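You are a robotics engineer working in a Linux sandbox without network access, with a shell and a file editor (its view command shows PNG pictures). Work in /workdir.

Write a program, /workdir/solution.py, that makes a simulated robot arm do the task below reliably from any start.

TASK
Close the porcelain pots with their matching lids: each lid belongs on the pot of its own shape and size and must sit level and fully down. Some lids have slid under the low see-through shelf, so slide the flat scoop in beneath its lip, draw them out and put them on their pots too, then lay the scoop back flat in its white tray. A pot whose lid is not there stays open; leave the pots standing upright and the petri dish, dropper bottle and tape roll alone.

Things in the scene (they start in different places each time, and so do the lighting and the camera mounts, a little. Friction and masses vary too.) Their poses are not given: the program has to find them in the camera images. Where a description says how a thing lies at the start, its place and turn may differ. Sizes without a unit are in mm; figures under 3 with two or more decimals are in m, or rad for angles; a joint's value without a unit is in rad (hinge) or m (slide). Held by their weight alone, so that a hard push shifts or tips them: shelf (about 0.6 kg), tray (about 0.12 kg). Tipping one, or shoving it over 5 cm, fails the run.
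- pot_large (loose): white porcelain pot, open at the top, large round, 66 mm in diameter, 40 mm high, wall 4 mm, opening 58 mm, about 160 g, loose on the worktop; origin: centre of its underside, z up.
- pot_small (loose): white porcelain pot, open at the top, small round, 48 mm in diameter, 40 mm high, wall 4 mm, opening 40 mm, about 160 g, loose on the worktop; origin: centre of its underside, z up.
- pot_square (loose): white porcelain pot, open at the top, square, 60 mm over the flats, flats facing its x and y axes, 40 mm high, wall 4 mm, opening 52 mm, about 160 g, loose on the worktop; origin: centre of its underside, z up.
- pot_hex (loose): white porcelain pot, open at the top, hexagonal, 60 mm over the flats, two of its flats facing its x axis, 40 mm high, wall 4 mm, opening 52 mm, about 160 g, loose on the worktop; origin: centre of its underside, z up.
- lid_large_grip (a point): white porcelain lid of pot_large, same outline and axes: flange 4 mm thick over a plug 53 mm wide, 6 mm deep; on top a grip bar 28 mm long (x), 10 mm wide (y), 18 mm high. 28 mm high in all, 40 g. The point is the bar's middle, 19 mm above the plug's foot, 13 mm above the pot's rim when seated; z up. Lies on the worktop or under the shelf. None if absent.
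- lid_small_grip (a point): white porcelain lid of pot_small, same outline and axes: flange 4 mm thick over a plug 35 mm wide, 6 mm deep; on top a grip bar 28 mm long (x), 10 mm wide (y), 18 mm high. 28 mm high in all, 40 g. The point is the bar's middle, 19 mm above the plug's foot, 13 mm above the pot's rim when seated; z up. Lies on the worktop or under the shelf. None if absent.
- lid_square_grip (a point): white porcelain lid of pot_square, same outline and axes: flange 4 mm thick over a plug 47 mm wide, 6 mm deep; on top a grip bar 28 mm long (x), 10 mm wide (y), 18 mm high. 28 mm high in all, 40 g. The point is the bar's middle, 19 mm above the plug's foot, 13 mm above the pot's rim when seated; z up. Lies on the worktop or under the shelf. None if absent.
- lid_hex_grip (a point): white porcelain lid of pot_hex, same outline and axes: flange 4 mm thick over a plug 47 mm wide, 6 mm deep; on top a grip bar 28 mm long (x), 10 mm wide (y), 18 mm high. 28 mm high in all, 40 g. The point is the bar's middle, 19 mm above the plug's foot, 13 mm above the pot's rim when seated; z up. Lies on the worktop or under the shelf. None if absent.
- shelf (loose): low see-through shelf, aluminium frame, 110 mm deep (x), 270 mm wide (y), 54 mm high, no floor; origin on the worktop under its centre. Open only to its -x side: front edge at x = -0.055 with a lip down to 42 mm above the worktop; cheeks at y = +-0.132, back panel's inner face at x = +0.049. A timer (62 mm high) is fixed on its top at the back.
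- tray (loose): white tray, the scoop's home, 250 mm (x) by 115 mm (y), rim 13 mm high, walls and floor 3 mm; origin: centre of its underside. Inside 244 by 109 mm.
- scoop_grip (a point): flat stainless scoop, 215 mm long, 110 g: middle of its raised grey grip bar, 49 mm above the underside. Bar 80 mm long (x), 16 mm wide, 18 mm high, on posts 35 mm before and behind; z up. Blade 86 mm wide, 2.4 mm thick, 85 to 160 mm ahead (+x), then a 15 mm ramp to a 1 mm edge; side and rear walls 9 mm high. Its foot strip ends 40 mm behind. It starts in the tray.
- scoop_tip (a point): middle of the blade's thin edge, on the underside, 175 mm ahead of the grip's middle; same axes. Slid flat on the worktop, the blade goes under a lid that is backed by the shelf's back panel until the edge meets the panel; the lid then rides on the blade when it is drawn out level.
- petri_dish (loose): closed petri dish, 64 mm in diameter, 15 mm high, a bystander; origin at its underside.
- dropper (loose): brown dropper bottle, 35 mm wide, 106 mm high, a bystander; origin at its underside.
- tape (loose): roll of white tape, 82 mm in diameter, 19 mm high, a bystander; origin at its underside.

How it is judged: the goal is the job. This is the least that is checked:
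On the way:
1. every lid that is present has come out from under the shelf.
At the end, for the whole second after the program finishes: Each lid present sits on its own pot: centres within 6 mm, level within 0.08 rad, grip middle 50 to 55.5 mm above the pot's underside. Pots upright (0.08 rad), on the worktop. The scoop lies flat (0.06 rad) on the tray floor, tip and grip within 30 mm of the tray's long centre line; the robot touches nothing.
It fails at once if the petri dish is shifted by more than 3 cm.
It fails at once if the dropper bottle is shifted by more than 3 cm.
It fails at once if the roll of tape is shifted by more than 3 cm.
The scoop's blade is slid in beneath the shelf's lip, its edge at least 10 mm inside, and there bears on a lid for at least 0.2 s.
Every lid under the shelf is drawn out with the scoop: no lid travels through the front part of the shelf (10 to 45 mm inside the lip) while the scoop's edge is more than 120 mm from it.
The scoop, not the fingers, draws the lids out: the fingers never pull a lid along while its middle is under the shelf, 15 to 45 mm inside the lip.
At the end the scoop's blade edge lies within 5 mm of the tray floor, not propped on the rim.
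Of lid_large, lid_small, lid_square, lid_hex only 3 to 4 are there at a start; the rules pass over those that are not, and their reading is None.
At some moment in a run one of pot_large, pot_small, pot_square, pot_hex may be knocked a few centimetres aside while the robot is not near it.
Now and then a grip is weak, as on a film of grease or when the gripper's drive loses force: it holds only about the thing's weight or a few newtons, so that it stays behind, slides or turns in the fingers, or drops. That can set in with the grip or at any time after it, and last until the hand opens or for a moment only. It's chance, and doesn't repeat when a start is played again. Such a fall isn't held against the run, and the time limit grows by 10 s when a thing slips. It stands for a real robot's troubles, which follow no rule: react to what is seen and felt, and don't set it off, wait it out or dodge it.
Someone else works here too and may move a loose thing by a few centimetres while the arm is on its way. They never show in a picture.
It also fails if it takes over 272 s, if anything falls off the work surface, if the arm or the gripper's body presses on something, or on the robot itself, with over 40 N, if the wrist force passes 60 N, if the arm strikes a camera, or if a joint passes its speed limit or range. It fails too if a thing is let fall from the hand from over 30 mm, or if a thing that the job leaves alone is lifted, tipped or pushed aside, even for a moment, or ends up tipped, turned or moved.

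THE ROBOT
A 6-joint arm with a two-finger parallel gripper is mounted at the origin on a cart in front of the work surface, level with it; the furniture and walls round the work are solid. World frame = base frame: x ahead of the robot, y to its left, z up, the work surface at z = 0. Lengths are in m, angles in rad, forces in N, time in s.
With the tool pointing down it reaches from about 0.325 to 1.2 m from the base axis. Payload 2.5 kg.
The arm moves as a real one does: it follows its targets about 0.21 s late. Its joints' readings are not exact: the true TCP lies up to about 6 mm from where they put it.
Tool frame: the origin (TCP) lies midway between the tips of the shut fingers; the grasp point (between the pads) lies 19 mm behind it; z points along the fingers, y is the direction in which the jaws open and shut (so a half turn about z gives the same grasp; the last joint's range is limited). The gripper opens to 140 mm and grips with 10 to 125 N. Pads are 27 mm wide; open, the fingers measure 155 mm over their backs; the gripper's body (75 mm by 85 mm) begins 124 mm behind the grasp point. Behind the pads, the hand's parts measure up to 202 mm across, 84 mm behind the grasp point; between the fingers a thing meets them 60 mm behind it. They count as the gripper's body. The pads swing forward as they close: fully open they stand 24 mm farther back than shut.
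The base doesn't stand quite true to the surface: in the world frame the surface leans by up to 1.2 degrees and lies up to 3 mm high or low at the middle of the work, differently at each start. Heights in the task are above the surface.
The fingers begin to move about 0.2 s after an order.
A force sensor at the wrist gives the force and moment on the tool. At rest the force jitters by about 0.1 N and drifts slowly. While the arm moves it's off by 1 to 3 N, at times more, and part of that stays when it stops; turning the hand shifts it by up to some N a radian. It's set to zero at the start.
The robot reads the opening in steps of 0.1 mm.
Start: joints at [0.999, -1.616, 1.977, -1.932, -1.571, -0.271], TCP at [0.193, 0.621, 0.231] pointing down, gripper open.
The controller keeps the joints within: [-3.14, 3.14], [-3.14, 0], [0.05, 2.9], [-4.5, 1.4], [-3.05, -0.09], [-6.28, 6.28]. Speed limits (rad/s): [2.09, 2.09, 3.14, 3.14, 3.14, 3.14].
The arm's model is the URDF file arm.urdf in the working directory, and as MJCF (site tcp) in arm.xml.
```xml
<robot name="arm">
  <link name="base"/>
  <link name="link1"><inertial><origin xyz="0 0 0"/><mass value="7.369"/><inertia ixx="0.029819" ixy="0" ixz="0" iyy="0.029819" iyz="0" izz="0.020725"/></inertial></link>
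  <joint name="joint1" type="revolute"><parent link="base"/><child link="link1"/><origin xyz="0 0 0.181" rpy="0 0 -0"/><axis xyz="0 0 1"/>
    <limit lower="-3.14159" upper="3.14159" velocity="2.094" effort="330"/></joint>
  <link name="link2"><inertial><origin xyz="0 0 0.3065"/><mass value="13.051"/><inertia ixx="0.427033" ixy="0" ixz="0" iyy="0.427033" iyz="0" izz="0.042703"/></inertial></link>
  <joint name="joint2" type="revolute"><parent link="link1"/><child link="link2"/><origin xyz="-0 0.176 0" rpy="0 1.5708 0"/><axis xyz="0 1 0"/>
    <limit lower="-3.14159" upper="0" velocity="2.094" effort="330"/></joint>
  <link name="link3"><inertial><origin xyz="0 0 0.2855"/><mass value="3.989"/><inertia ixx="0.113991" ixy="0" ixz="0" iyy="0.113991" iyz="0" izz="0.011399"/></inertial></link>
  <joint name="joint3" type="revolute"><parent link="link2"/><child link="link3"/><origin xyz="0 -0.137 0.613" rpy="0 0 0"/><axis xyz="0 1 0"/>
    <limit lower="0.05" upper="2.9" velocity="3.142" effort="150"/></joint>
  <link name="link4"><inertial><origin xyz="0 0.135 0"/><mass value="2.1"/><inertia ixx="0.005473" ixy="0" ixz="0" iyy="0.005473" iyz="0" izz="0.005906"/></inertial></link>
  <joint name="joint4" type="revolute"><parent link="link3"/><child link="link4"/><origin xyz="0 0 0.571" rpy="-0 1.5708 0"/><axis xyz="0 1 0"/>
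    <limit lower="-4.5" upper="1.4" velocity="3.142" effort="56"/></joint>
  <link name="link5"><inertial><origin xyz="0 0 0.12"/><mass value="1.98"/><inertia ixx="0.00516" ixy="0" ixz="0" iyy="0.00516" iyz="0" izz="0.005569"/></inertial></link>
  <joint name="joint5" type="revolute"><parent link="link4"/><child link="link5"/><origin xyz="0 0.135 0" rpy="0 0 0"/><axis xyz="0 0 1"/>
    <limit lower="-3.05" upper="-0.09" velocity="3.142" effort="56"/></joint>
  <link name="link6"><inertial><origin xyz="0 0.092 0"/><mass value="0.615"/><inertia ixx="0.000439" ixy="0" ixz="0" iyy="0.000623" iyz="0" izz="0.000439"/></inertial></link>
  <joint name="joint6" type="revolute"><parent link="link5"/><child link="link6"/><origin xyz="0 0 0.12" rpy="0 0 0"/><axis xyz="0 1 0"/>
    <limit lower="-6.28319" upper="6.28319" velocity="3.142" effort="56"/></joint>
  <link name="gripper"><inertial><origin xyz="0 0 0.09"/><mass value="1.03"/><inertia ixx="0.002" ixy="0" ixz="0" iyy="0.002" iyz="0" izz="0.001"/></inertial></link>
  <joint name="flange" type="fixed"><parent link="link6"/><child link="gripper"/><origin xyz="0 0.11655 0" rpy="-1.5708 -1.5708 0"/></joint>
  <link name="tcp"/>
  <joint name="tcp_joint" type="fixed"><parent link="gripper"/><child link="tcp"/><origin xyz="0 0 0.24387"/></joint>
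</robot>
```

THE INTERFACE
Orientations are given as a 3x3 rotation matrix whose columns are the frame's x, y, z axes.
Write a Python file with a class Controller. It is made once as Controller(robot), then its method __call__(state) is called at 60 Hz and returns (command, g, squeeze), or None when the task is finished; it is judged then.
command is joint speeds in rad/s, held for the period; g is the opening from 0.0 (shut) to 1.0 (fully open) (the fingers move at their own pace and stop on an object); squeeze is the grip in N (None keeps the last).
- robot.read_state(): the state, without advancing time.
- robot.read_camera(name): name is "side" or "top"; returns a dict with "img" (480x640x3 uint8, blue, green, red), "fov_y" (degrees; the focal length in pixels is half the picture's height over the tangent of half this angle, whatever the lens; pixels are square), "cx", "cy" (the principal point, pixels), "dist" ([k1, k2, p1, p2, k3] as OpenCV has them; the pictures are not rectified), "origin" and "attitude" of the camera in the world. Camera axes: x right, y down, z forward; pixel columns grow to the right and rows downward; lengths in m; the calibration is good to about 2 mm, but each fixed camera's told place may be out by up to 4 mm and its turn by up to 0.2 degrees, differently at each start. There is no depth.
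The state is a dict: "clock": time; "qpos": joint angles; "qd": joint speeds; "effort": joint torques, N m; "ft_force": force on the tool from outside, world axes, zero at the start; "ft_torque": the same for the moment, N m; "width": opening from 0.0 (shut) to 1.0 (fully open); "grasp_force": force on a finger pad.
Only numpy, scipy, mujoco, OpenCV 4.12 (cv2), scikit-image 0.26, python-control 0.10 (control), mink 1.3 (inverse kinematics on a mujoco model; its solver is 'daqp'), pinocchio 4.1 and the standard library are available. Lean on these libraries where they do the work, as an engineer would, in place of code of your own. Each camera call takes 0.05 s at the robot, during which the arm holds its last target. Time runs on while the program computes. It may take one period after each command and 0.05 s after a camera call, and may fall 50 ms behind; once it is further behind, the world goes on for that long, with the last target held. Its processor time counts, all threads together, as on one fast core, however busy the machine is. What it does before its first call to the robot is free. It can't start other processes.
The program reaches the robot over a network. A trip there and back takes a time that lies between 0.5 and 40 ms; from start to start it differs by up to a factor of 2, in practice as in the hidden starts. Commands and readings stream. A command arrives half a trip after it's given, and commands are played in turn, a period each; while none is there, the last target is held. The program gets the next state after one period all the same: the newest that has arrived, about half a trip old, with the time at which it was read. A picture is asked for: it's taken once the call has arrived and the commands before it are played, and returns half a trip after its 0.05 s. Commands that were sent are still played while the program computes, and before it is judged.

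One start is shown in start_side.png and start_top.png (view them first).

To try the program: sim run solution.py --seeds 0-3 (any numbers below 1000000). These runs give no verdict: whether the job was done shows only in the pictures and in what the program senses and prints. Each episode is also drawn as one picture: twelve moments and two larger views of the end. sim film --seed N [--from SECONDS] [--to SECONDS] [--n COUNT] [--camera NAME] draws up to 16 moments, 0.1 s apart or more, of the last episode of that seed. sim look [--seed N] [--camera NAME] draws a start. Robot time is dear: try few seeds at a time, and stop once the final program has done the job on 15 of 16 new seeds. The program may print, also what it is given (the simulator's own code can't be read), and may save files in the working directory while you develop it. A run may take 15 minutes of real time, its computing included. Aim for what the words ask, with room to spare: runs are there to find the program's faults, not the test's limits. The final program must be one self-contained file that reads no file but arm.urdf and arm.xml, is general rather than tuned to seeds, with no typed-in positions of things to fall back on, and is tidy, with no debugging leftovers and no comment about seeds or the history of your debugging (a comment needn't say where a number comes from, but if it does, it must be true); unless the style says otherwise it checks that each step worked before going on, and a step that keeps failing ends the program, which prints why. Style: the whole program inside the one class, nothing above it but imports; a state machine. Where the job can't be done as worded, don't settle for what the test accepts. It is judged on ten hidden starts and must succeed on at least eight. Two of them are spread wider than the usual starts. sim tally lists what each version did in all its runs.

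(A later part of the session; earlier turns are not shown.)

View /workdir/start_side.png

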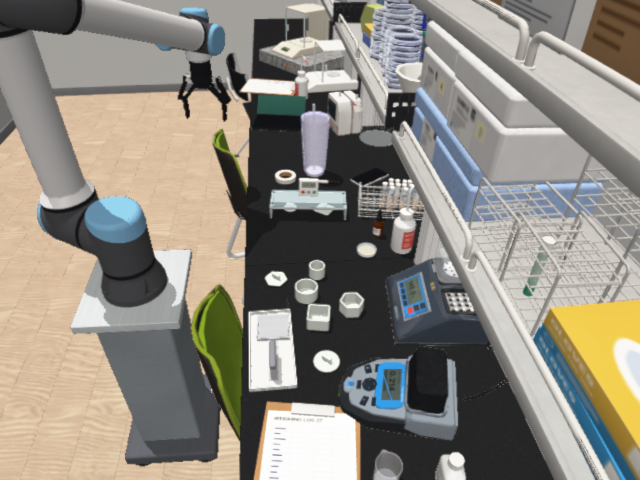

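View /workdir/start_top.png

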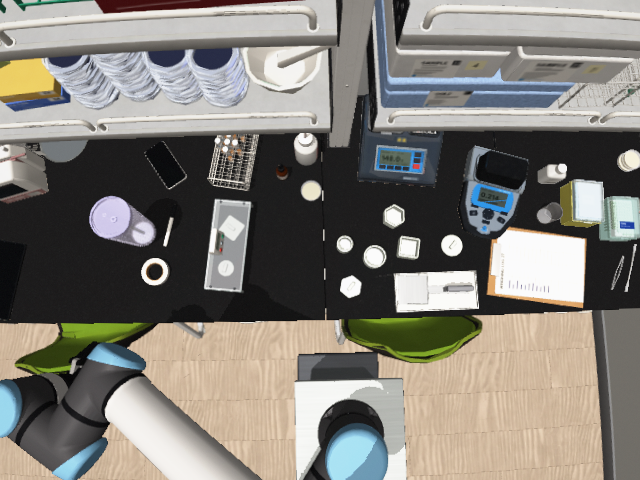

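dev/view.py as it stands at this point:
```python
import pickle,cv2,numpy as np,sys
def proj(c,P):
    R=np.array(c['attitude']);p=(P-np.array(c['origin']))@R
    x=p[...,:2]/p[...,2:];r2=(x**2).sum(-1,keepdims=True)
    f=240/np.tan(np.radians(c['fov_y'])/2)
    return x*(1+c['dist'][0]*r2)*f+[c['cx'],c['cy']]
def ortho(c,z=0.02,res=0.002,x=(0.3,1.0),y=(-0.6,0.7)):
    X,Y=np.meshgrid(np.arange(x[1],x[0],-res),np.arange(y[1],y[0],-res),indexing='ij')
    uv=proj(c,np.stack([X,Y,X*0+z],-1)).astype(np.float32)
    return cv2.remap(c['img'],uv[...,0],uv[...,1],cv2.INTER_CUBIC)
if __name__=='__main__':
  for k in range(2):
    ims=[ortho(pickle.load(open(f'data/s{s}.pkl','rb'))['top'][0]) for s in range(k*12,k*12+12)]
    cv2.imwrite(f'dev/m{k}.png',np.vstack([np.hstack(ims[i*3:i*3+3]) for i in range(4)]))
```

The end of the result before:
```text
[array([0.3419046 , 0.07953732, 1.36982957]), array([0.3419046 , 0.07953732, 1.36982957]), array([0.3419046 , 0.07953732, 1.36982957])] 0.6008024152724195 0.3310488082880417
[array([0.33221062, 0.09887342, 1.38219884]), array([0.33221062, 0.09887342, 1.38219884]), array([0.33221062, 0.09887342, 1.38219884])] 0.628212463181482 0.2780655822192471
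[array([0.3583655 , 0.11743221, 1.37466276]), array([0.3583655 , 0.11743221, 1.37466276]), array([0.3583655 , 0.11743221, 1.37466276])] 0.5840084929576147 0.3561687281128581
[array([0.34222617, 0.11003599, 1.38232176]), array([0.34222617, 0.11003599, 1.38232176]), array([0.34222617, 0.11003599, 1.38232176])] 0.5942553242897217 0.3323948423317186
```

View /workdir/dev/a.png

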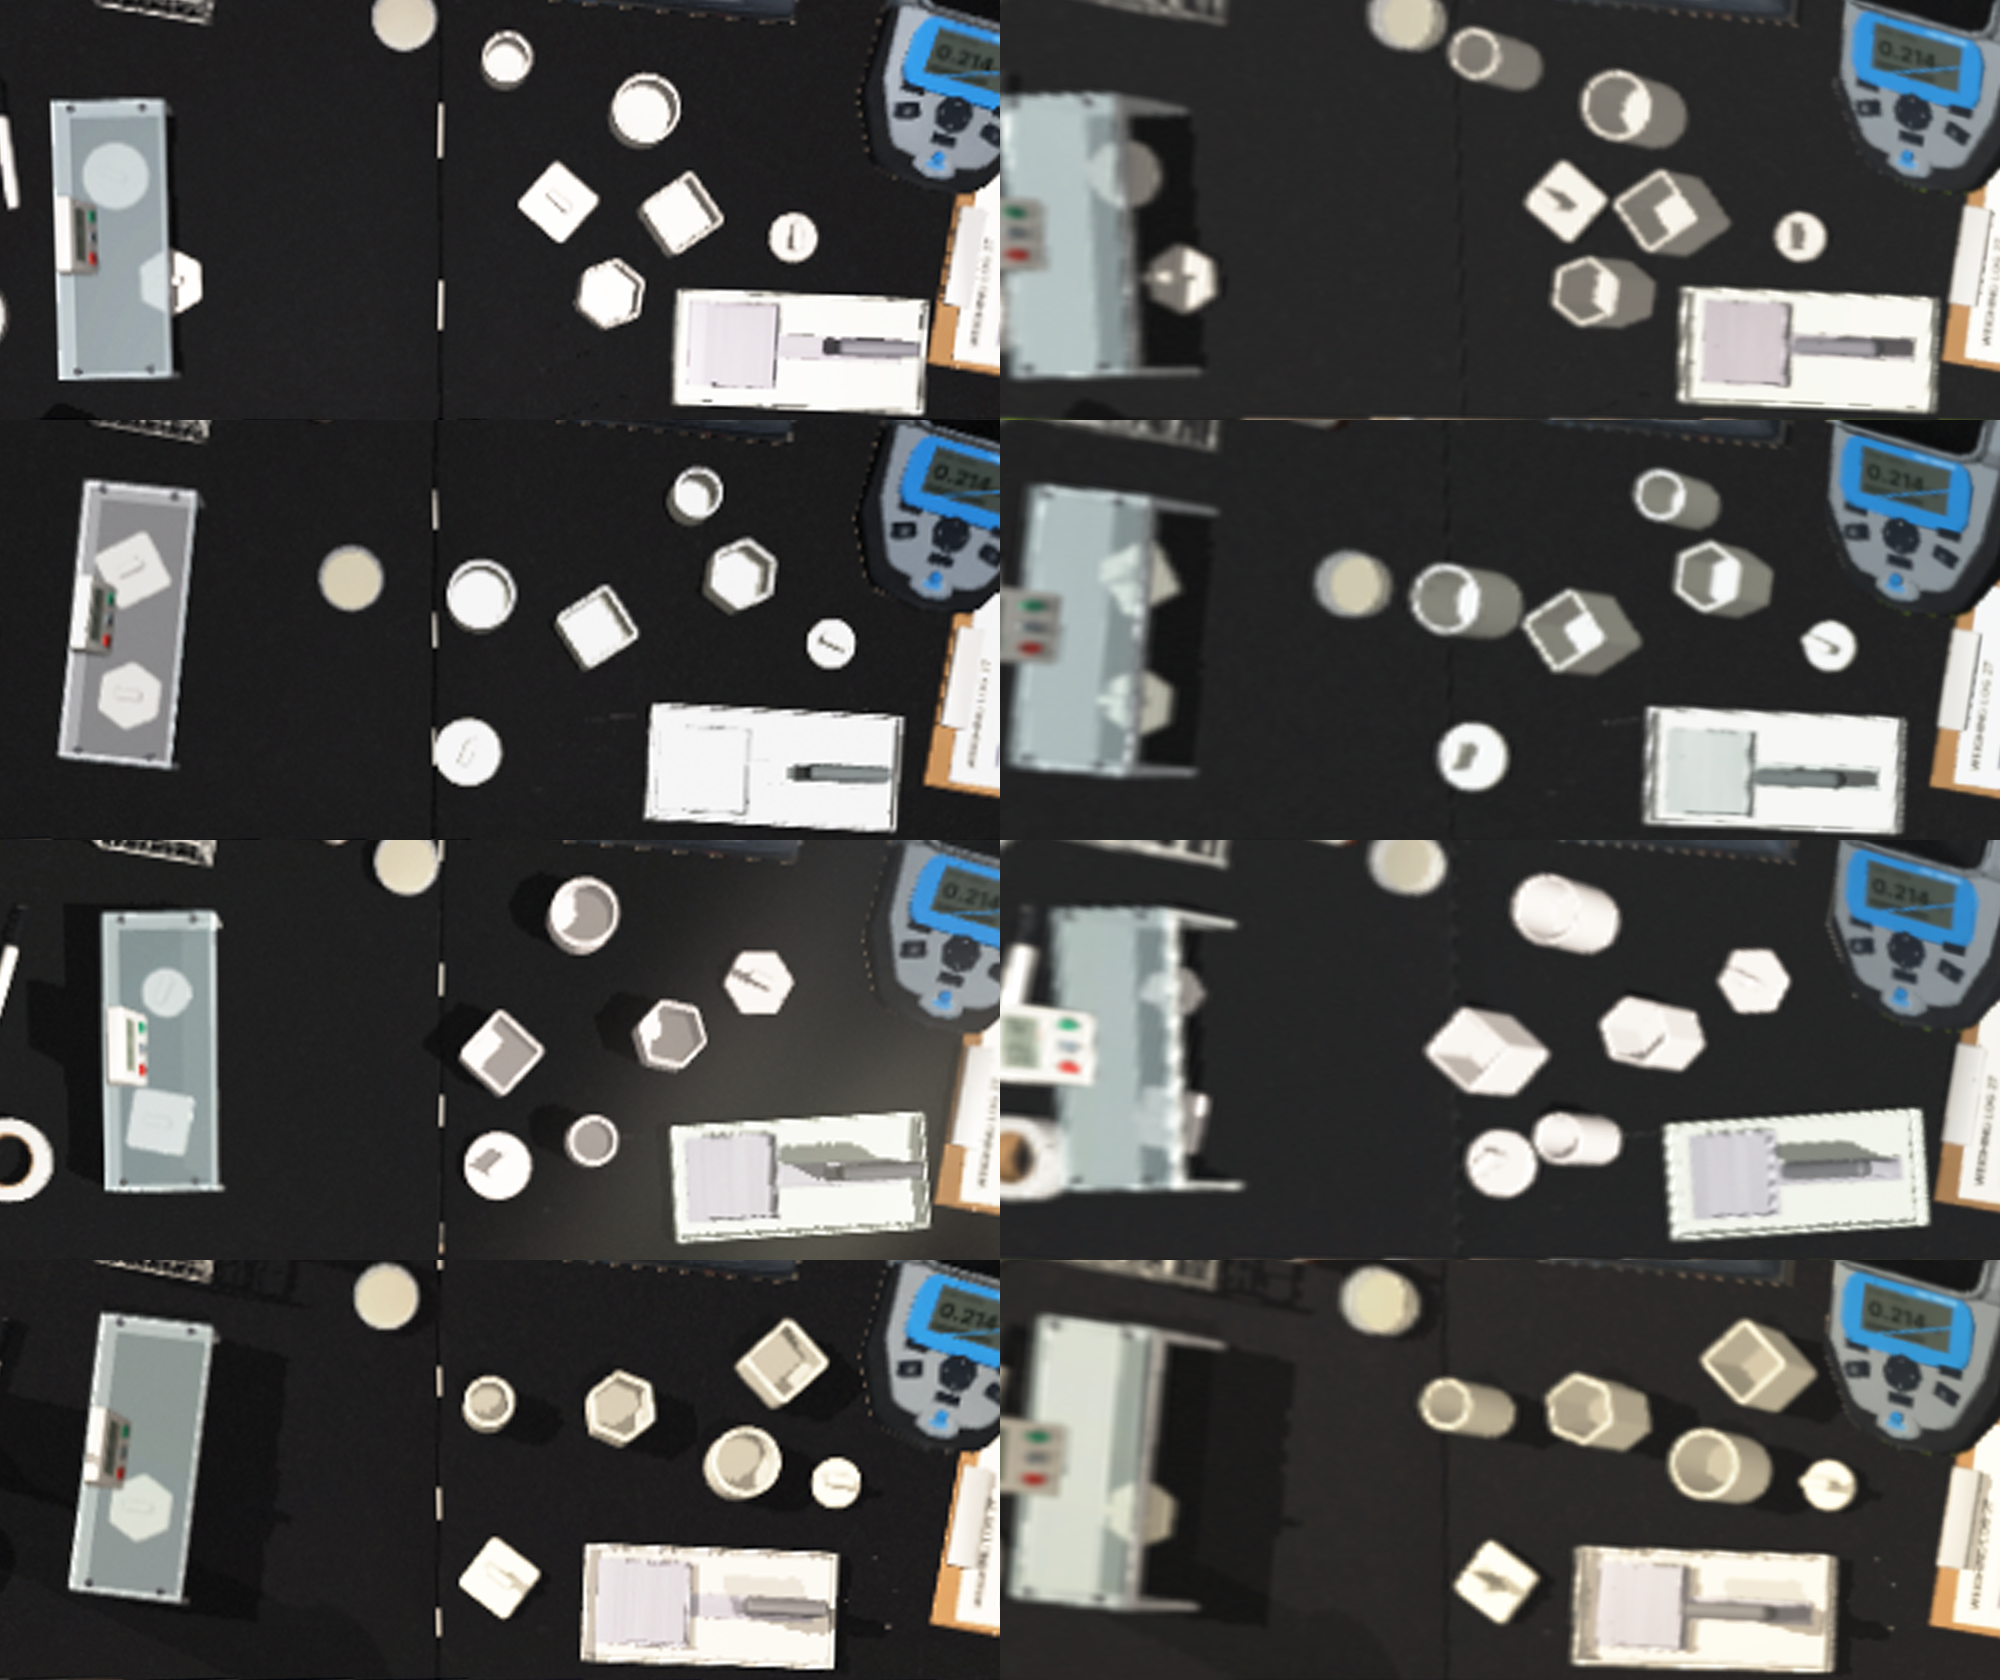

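```bash
cd /workdir; cat > dev/v3.py <<'E'
import sys; sys.path.insert(0,'dev')
from view import *
d=pickle.load(open(f'data/s0.pkl','rb'))
cv2.imwrite('dev/a.png',np.hstack([cv2.resize(d['top'][0]['img'][40:280,160:560],None,fx=3,fy=3,interpolation=cv2.INTER_CUBIC),cv2.resize(d['side'][0]['img'][100:460,320:640],None,fx=2,fy=2,interpolation=cv2.INTER_CUBIC)]))
rows=[]
for z in (0.3,0.4,0.45,0.5):
    rows.append(np.hstack([ortho(d[c][0],z=z,res=0.002,x=(0.6,1.0),y=(-0.5,0.5)) for c in ('top','side')]))
cv2.imwrite('dev/b.png',np.vstack(rows))
import mujoco
m=mujoco.MjModel.from_xml_path('arm.xml');dd=mujoco.MjData(m);dd.qpos[:]=d['st']['qpos'];mujoco.mj_forward(m,dd)
print(dd.site_xpos,dd.site_xmat.reshape(3,3).round(3),dd.xpos.round(3))
E
python dev/v3.py
```

View /workdir/dev/a.png

View /workdir/dev/b.png

```text
[[0.19259358 0.62082117 0.23120344]] [[ 0.296  0.955  0.   ]
 [ 0.955 -0.296 -0.   ]
 [-0.     0.    -1.   ]] [[ 0.     0.     0.   ]
 [ 0.     0.     0.181]
 [-0.148  0.095  0.181]
 [-0.048 -0.002  0.793]
 [ 0.241  0.447  0.592]
 [ 0.128  0.52   0.592]
 [ 0.193  0.621  0.592]
 [ 0.193  0.621  0.475]]
```

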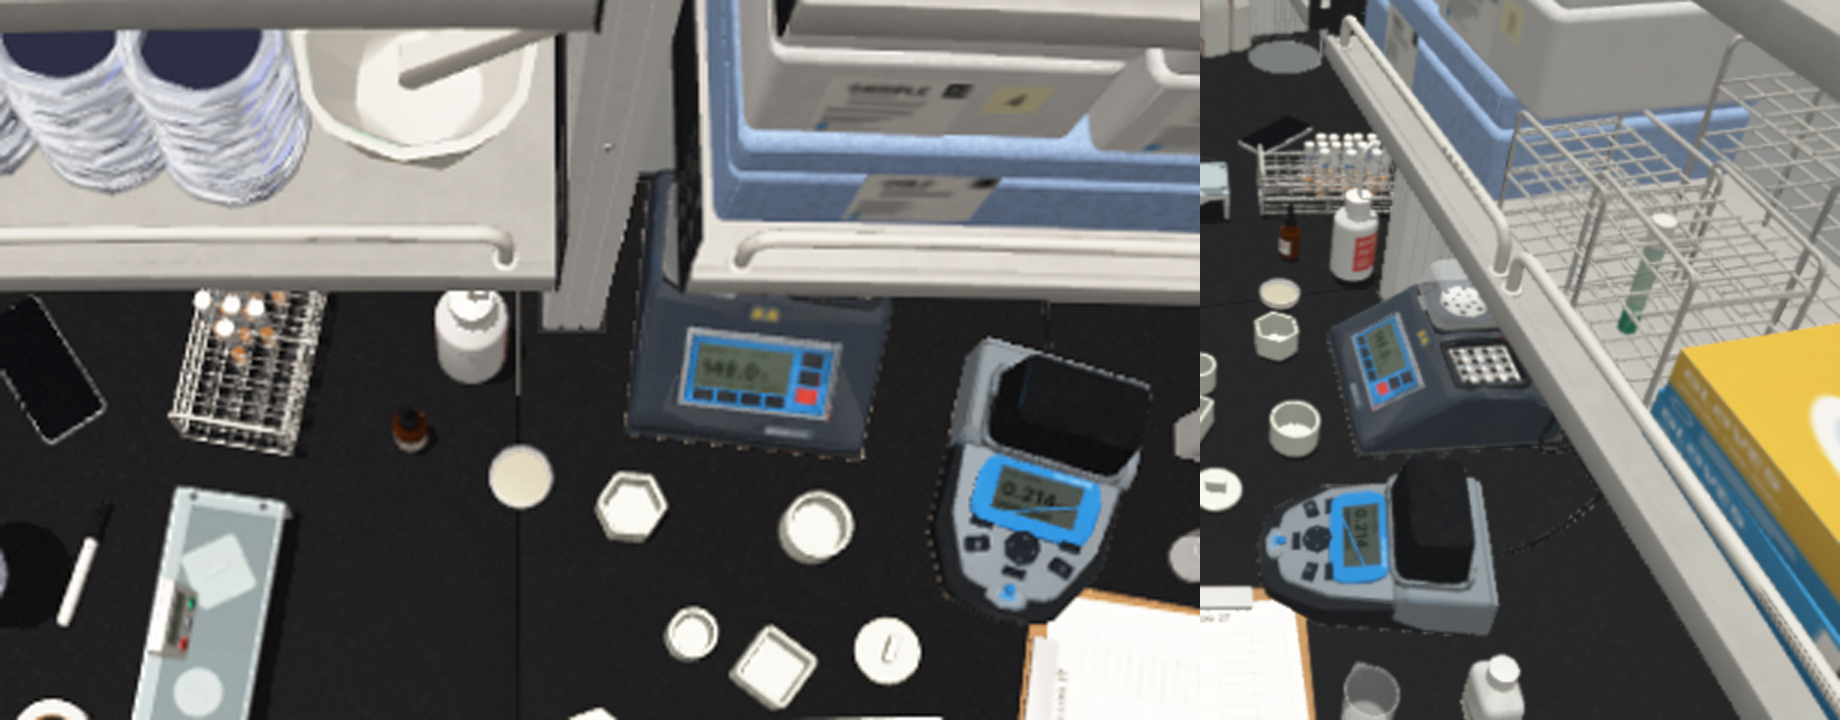

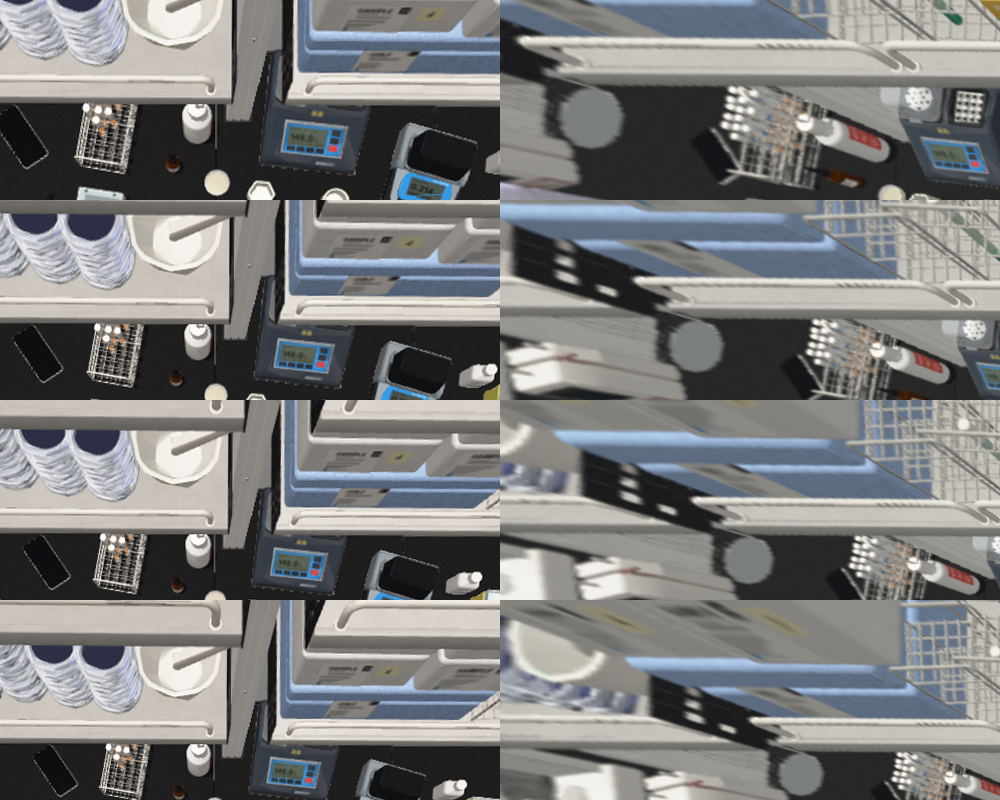

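```bash
cd /workdir; cat > dev/v4.py <<'E'
import sys; sys.path.insert(0,'dev')
from view import *
for s in range(6):
  d=pickle.load(open(f'data/s{s}.pkl','rb'))
  out=[]
  for z in (0.44,0.48):
    o=[]
    for c,yy in (('top',(-0.35,-0.15)),('side',(-0.30,-0.2))):
        im=ortho(d[c][0],z=z,res=0.0005,x=(0.70,0.80),y=yy).mean(2)
        p=np.median(im,1); i=np.where(p>80)[0].max(); o.append(0.80-i*0.0005)
    out.append(o)
  out=np.array(out); df=out[:,0]-out[:,1]; t=df[0]/(df[0]-df[1]); print(0.44+0.04*t, out[0,0]+t*(out[1,0]-out[0,0]))
E
python dev/v4.py
cat > dev/exp1.py <<'E'
import pickle, numpy as np, mujoco, mink, time
from scipy.spatial.transform import Rotation as Rot
class Controller:
    def __init__(s, robot):
        s.r=robot; s.m=mujoco.MjModel.from_xml_path('arm.xml'); s.cfg=mink.Configuration(s.m)
        s.task=mink.FrameTask('tcp','site',1.0,0.5); s.gen=None; s.log=[]; s.pics=[]; s.g=1.0; s.sq=20; s.tag=''
    def fk(s,q):
        s.cfg.update(q); T=s.cfg.get_transform_frame_to_world('tcp','site').as_matrix(); return T[:3,3],T[:3,:3]
    def R(s,yaw): return Rot.from_euler('z',yaw).as_matrix()@np.diag([1,-1,-1.])
    def step(s,p,R):
        s.cfg.update(s.q); s.task.set_target(mink.SE3.from_rotation_and_translation(mink.SO3.from_matrix(R),p))
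        v=mink.solve_ik(s.cfg,[s.task],1/60,'daqp',1e-9); v=v/max(1,np.abs(v).max()/1.8); s.q=s.q+v/60; s.p,s.Rm=p,R
        return v
    def move(s,p,yaw,T):
        p0,R0=s.p,s.Rm; w=Rot.from_matrix(s.R(yaw)@R0.T).as_rotvec(); n=int(T*60)
        for i in range(1,n+1):
            t=i/n; u=t**3*(10-15*t+6*t*t)
            yield s.step(p0+u*(np.array(p)-p0),Rot.from_rotvec(w*u).as_matrix()@R0)
    def wait(s,T):
        for i in range(int(T*60)): yield np.zeros(6)
    def pic(s): s.pics.append((s.st,s.r.read_camera('top'),s.r.read_camera('side')))
    def touch(s,v):
        f0=s.st['ft_force'][2]
        while s.st['ft_force'][2]-f0<3 and s.p[2]>-0.02: yield s.step(s.p-[0,0,v/60],s.Rm)
        yield from s.wait(1)
        print(s.fk(s.st['qpos'])[0],s.st['ft_force'])
    def run(s):
        s.q=s.st['qpos'].copy(); s.p,s.Rm=s.fk(s.q); s.pic()
        s.g=0
        yield from s.move([0.5,0.15,0.2],np.pi/2,2); yield from s.wait(1); s.pic()
        yield from s.move([0.5,0.15,0.015],np.pi/2,1); yield from s.wait(1); s.pic()
        yield from s.touch(0.005)
        yield from s.move([0.5,0.15,0.015],np.pi/2,.5)
        yield from s.move([0.6,0.2,0.012],np.pi/2,1); yield from s.wait(.5)
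        yield from s.touch(0.012)
        yield from s.move([0.6,0.2,0.12],np.pi/2,.7)
        s.g=0.3
        yield from s.move([0.441,-0.112,0.12],1.1,1.5); yield from s.wait(.5); s.pic()
        yield from s.move([0.441,-0.112,0.018],1.1,1); yield from s.wait(.5); s.pic()
        s.g=0; yield from s.wait(1.5); s.pic()
        yield from s.move([0.441,-0.112,0.08],1.1,.7); yield from s.wait(.5); s.pic()
        yield from s.move([0.545,-0.21,0.08],0,1.2); yield from s.wait(.5); s.pic()
        yield from s.move([0.545,-0.21,0.08],np.pi/2,1.2); yield from s.wait(.5); s.pic()
        yield from s.move([0.5,0.15,0.08],np.pi/2,1.2); yield from s.wait(.5); s.pic()
        yield from s.move([0.5,0.15,0.03],np.pi/2,.7); yield from s.wait(.5)
        yield from s.touch(0.008)
        s.g=0.3; yield from s.wait(1)
        yield from s.move([0.5,0.15,0.12],np.pi/2,.7)
        yield from s.move([0.3,0.35,0.2],np.pi/2,1.2); yield from s.wait(.5); s.pic()
        pickle.dump((s.log,s.pics),open('/workdir/data/exp1.pkl','wb'))
    def __call__(s, st):
        s.st=st
        if s.gen is None: s.gen=s.run()
        v=next(s.gen,None)
        if v is None: return None
        s.log.append(dict(st,qc=s.q.copy(),p=s.p.copy(),pa=s.fk(st['qpos'])[0].copy(),g=s.g))
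        return v,s.g,s.sq
E
time sim run dev/exp1.py --seeds 0; python -c "import matplotlib"
```

```text
0.4938461538461538 0.7134615384615386
0.5386666666666666 0.7000000000000001
0.5296969696969693 0.7000000000000001
0.49230769230769234 0.703923076923077
0.5380645161290323 0.7000000000000001
0.48057971014492745 0.7182608695652174
seed 0: stopped at 11.07 s: the force at the wrist passed 60 N (11.07 s)
  peaks (forces smoothed over 0.04 s; joint_speed as a share of its limit): {'wrist_N': 61.38, 'joint_speed': 0.5}
  printed:
    [0.50032968 0.1499858  0.00607772] [-22.76870254  -1.36357513  43.50010126]
seed 0 drawn, picture: /workdir/pics/film_27_0.png
1 run

real	0m16.144s
user	0m0.020s
sys	0m0.008s
```

```bash
cd /workdir; sed -i 's/x=(0.70,0.80)/x=(0.68,0.80)/; s/i=np.where(p>80)\[0\].max()/i=np.argmax((p<70)\&(np.arange(len(p))>60))/; s/(0.44,0.48)/(0.47,0.50)/; s/0.44+0.04\*t/0.47+0.03*t/' dev/v4.py; python dev/v4.py; python -c "import matplotlib; print(matplotlib.__version__)"
python - <<'E'
s=open('dev/exp1.py').read()
s=s.replace("""        yield from s.wait(1)
        print""","""        for i in range(6): yield s.step(s.p+[0,0,v*0.3/6],s.Rm)
        yield from s.wait(1)
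        print""")
s=s.replace("s.touch(0.005)","s.touch(0.002)").replace("s.touch(0.012)","s.touch(0.004)").replace("s.touch(0.008)","s.touch(0.003)").replace("[0.5,0.15,0.015],np.pi/2,1)","[0.5,0.15,0.011],np.pi/2,1)").replace("<3 and","<2 and").replace("0.018]","0.022]")
s=s.replace("s.r.read_camera('side')))","s.r.read_camera('side'))); pickle.dump((s.log,s.pics),open('/workdir/data/exp1.pkl','wb'))")
open('dev/exp1.py','w').write(s)
E
sim run dev/exp1.py --seeds 0
```

```text
0.49557377049180323 0.7117704918032788
0.4986875 0.71298125
0.4863448275862069 0.7438827586206898
0.49666666666666665 0.7008888888888889
0.4870631970260223 0.7465353159851301
0.46932835820895524 0.719402985074627
3.11.2
seed 0: ran (41.73 s, 0.17 s of it while the program computed)
  peaks (forces smoothed over 0.04 s; joint_speed as a share of its limit): {'wrist_N': 13.33, 'joint_speed': 0.57}
  printed:
    [0.50000389 0.15000069 0.00650086] [-0.84218151  0.29873272  0.03996818]
    [0.6000058  0.19999909 0.00766891] [-0.95621837  0.28760375  0.0164225 ]
    [0.50000406 0.14999856 0.00659943] [-1.19133011  0.07799767  0.21707845]
seed 0 drawn, picture: /workdir/pics/film_28_0.png
1 run
```

```bash
cd /workdir; cat > dev/p1.py <<'E'
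import pickle,numpy as np,cv2,matplotlib; matplotlib.use('Agg'); import matplotlib.pyplot as plt
log,pics=pickle.load(open('data/exp1.pkl','rb'))
A=lambda k:np.array([l[k] for l in log])
t=A('clock');f,ax=plt.subplots(6,1,figsize=(20,15),sharex=True)
ax[0].plot(t,A('p'));ax[0].plot(t,A('pa'),'--');ax[1].plot(t,A('ft_force'));ax[1].set_ylim(-5,8);ax[2].plot(t,A('ft_torque'));ax[2].set_ylim(-.5,.5);ax[3].plot(t,A('width')*140);ax[3].plot(t,A('g')*140);ax[3].plot(t,A('grasp_force'));ax[4].plot(t,A('qpos')-A('qc'));ax[4].set_ylim(-.002,.002);ax[5].plot(t,A('effort'))
for a in ax:a.grid()
plt.tight_layout();plt.savefig('dev/a.png',dpi=90)
ims=[np.hstack([cv2.resize(p[1]['img'][140:340,240:500],None,fx=2,fy=2,interpolation=cv2.INTER_CUBIC),cv2.resize(p[2]['img'][180:380,220:420],None,fx=2,fy=2,interpolation=cv2.INTER_CUBIC)]) for p in pics[1:11]]
cv2.imwrite('dev/b.png',np.vstack([np.hstack(ims[i:i+2]) for i in range(0,10,2)]))
# lag model
from scipy.optimize import least_squares
from scipy.signal import lsim
m=t<2.9;tt=np.arange(0,2.9,0.002);u=np.interp(tt,t[m],A('qc')[m,0]);u0=u[0]
def r(x):
    y=lsim(([1],np.polymul([x[1],1],[x[2],1])),u-u0,tt)[1]+u0
    return np.interp(t[m]-x[0],tt,y)-A('qpos')[m,0]
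o=least_squares(r,[.1,.05,.03]);print(o.x,np.abs(o.fun).max())
E
python dev/p1.py
```

View /workdir/dev/a.png

View /workdir/dev/b.png

```text
[0.05796626 0.10376186 0.0635258 ] 5.3927667589936945e-05
```

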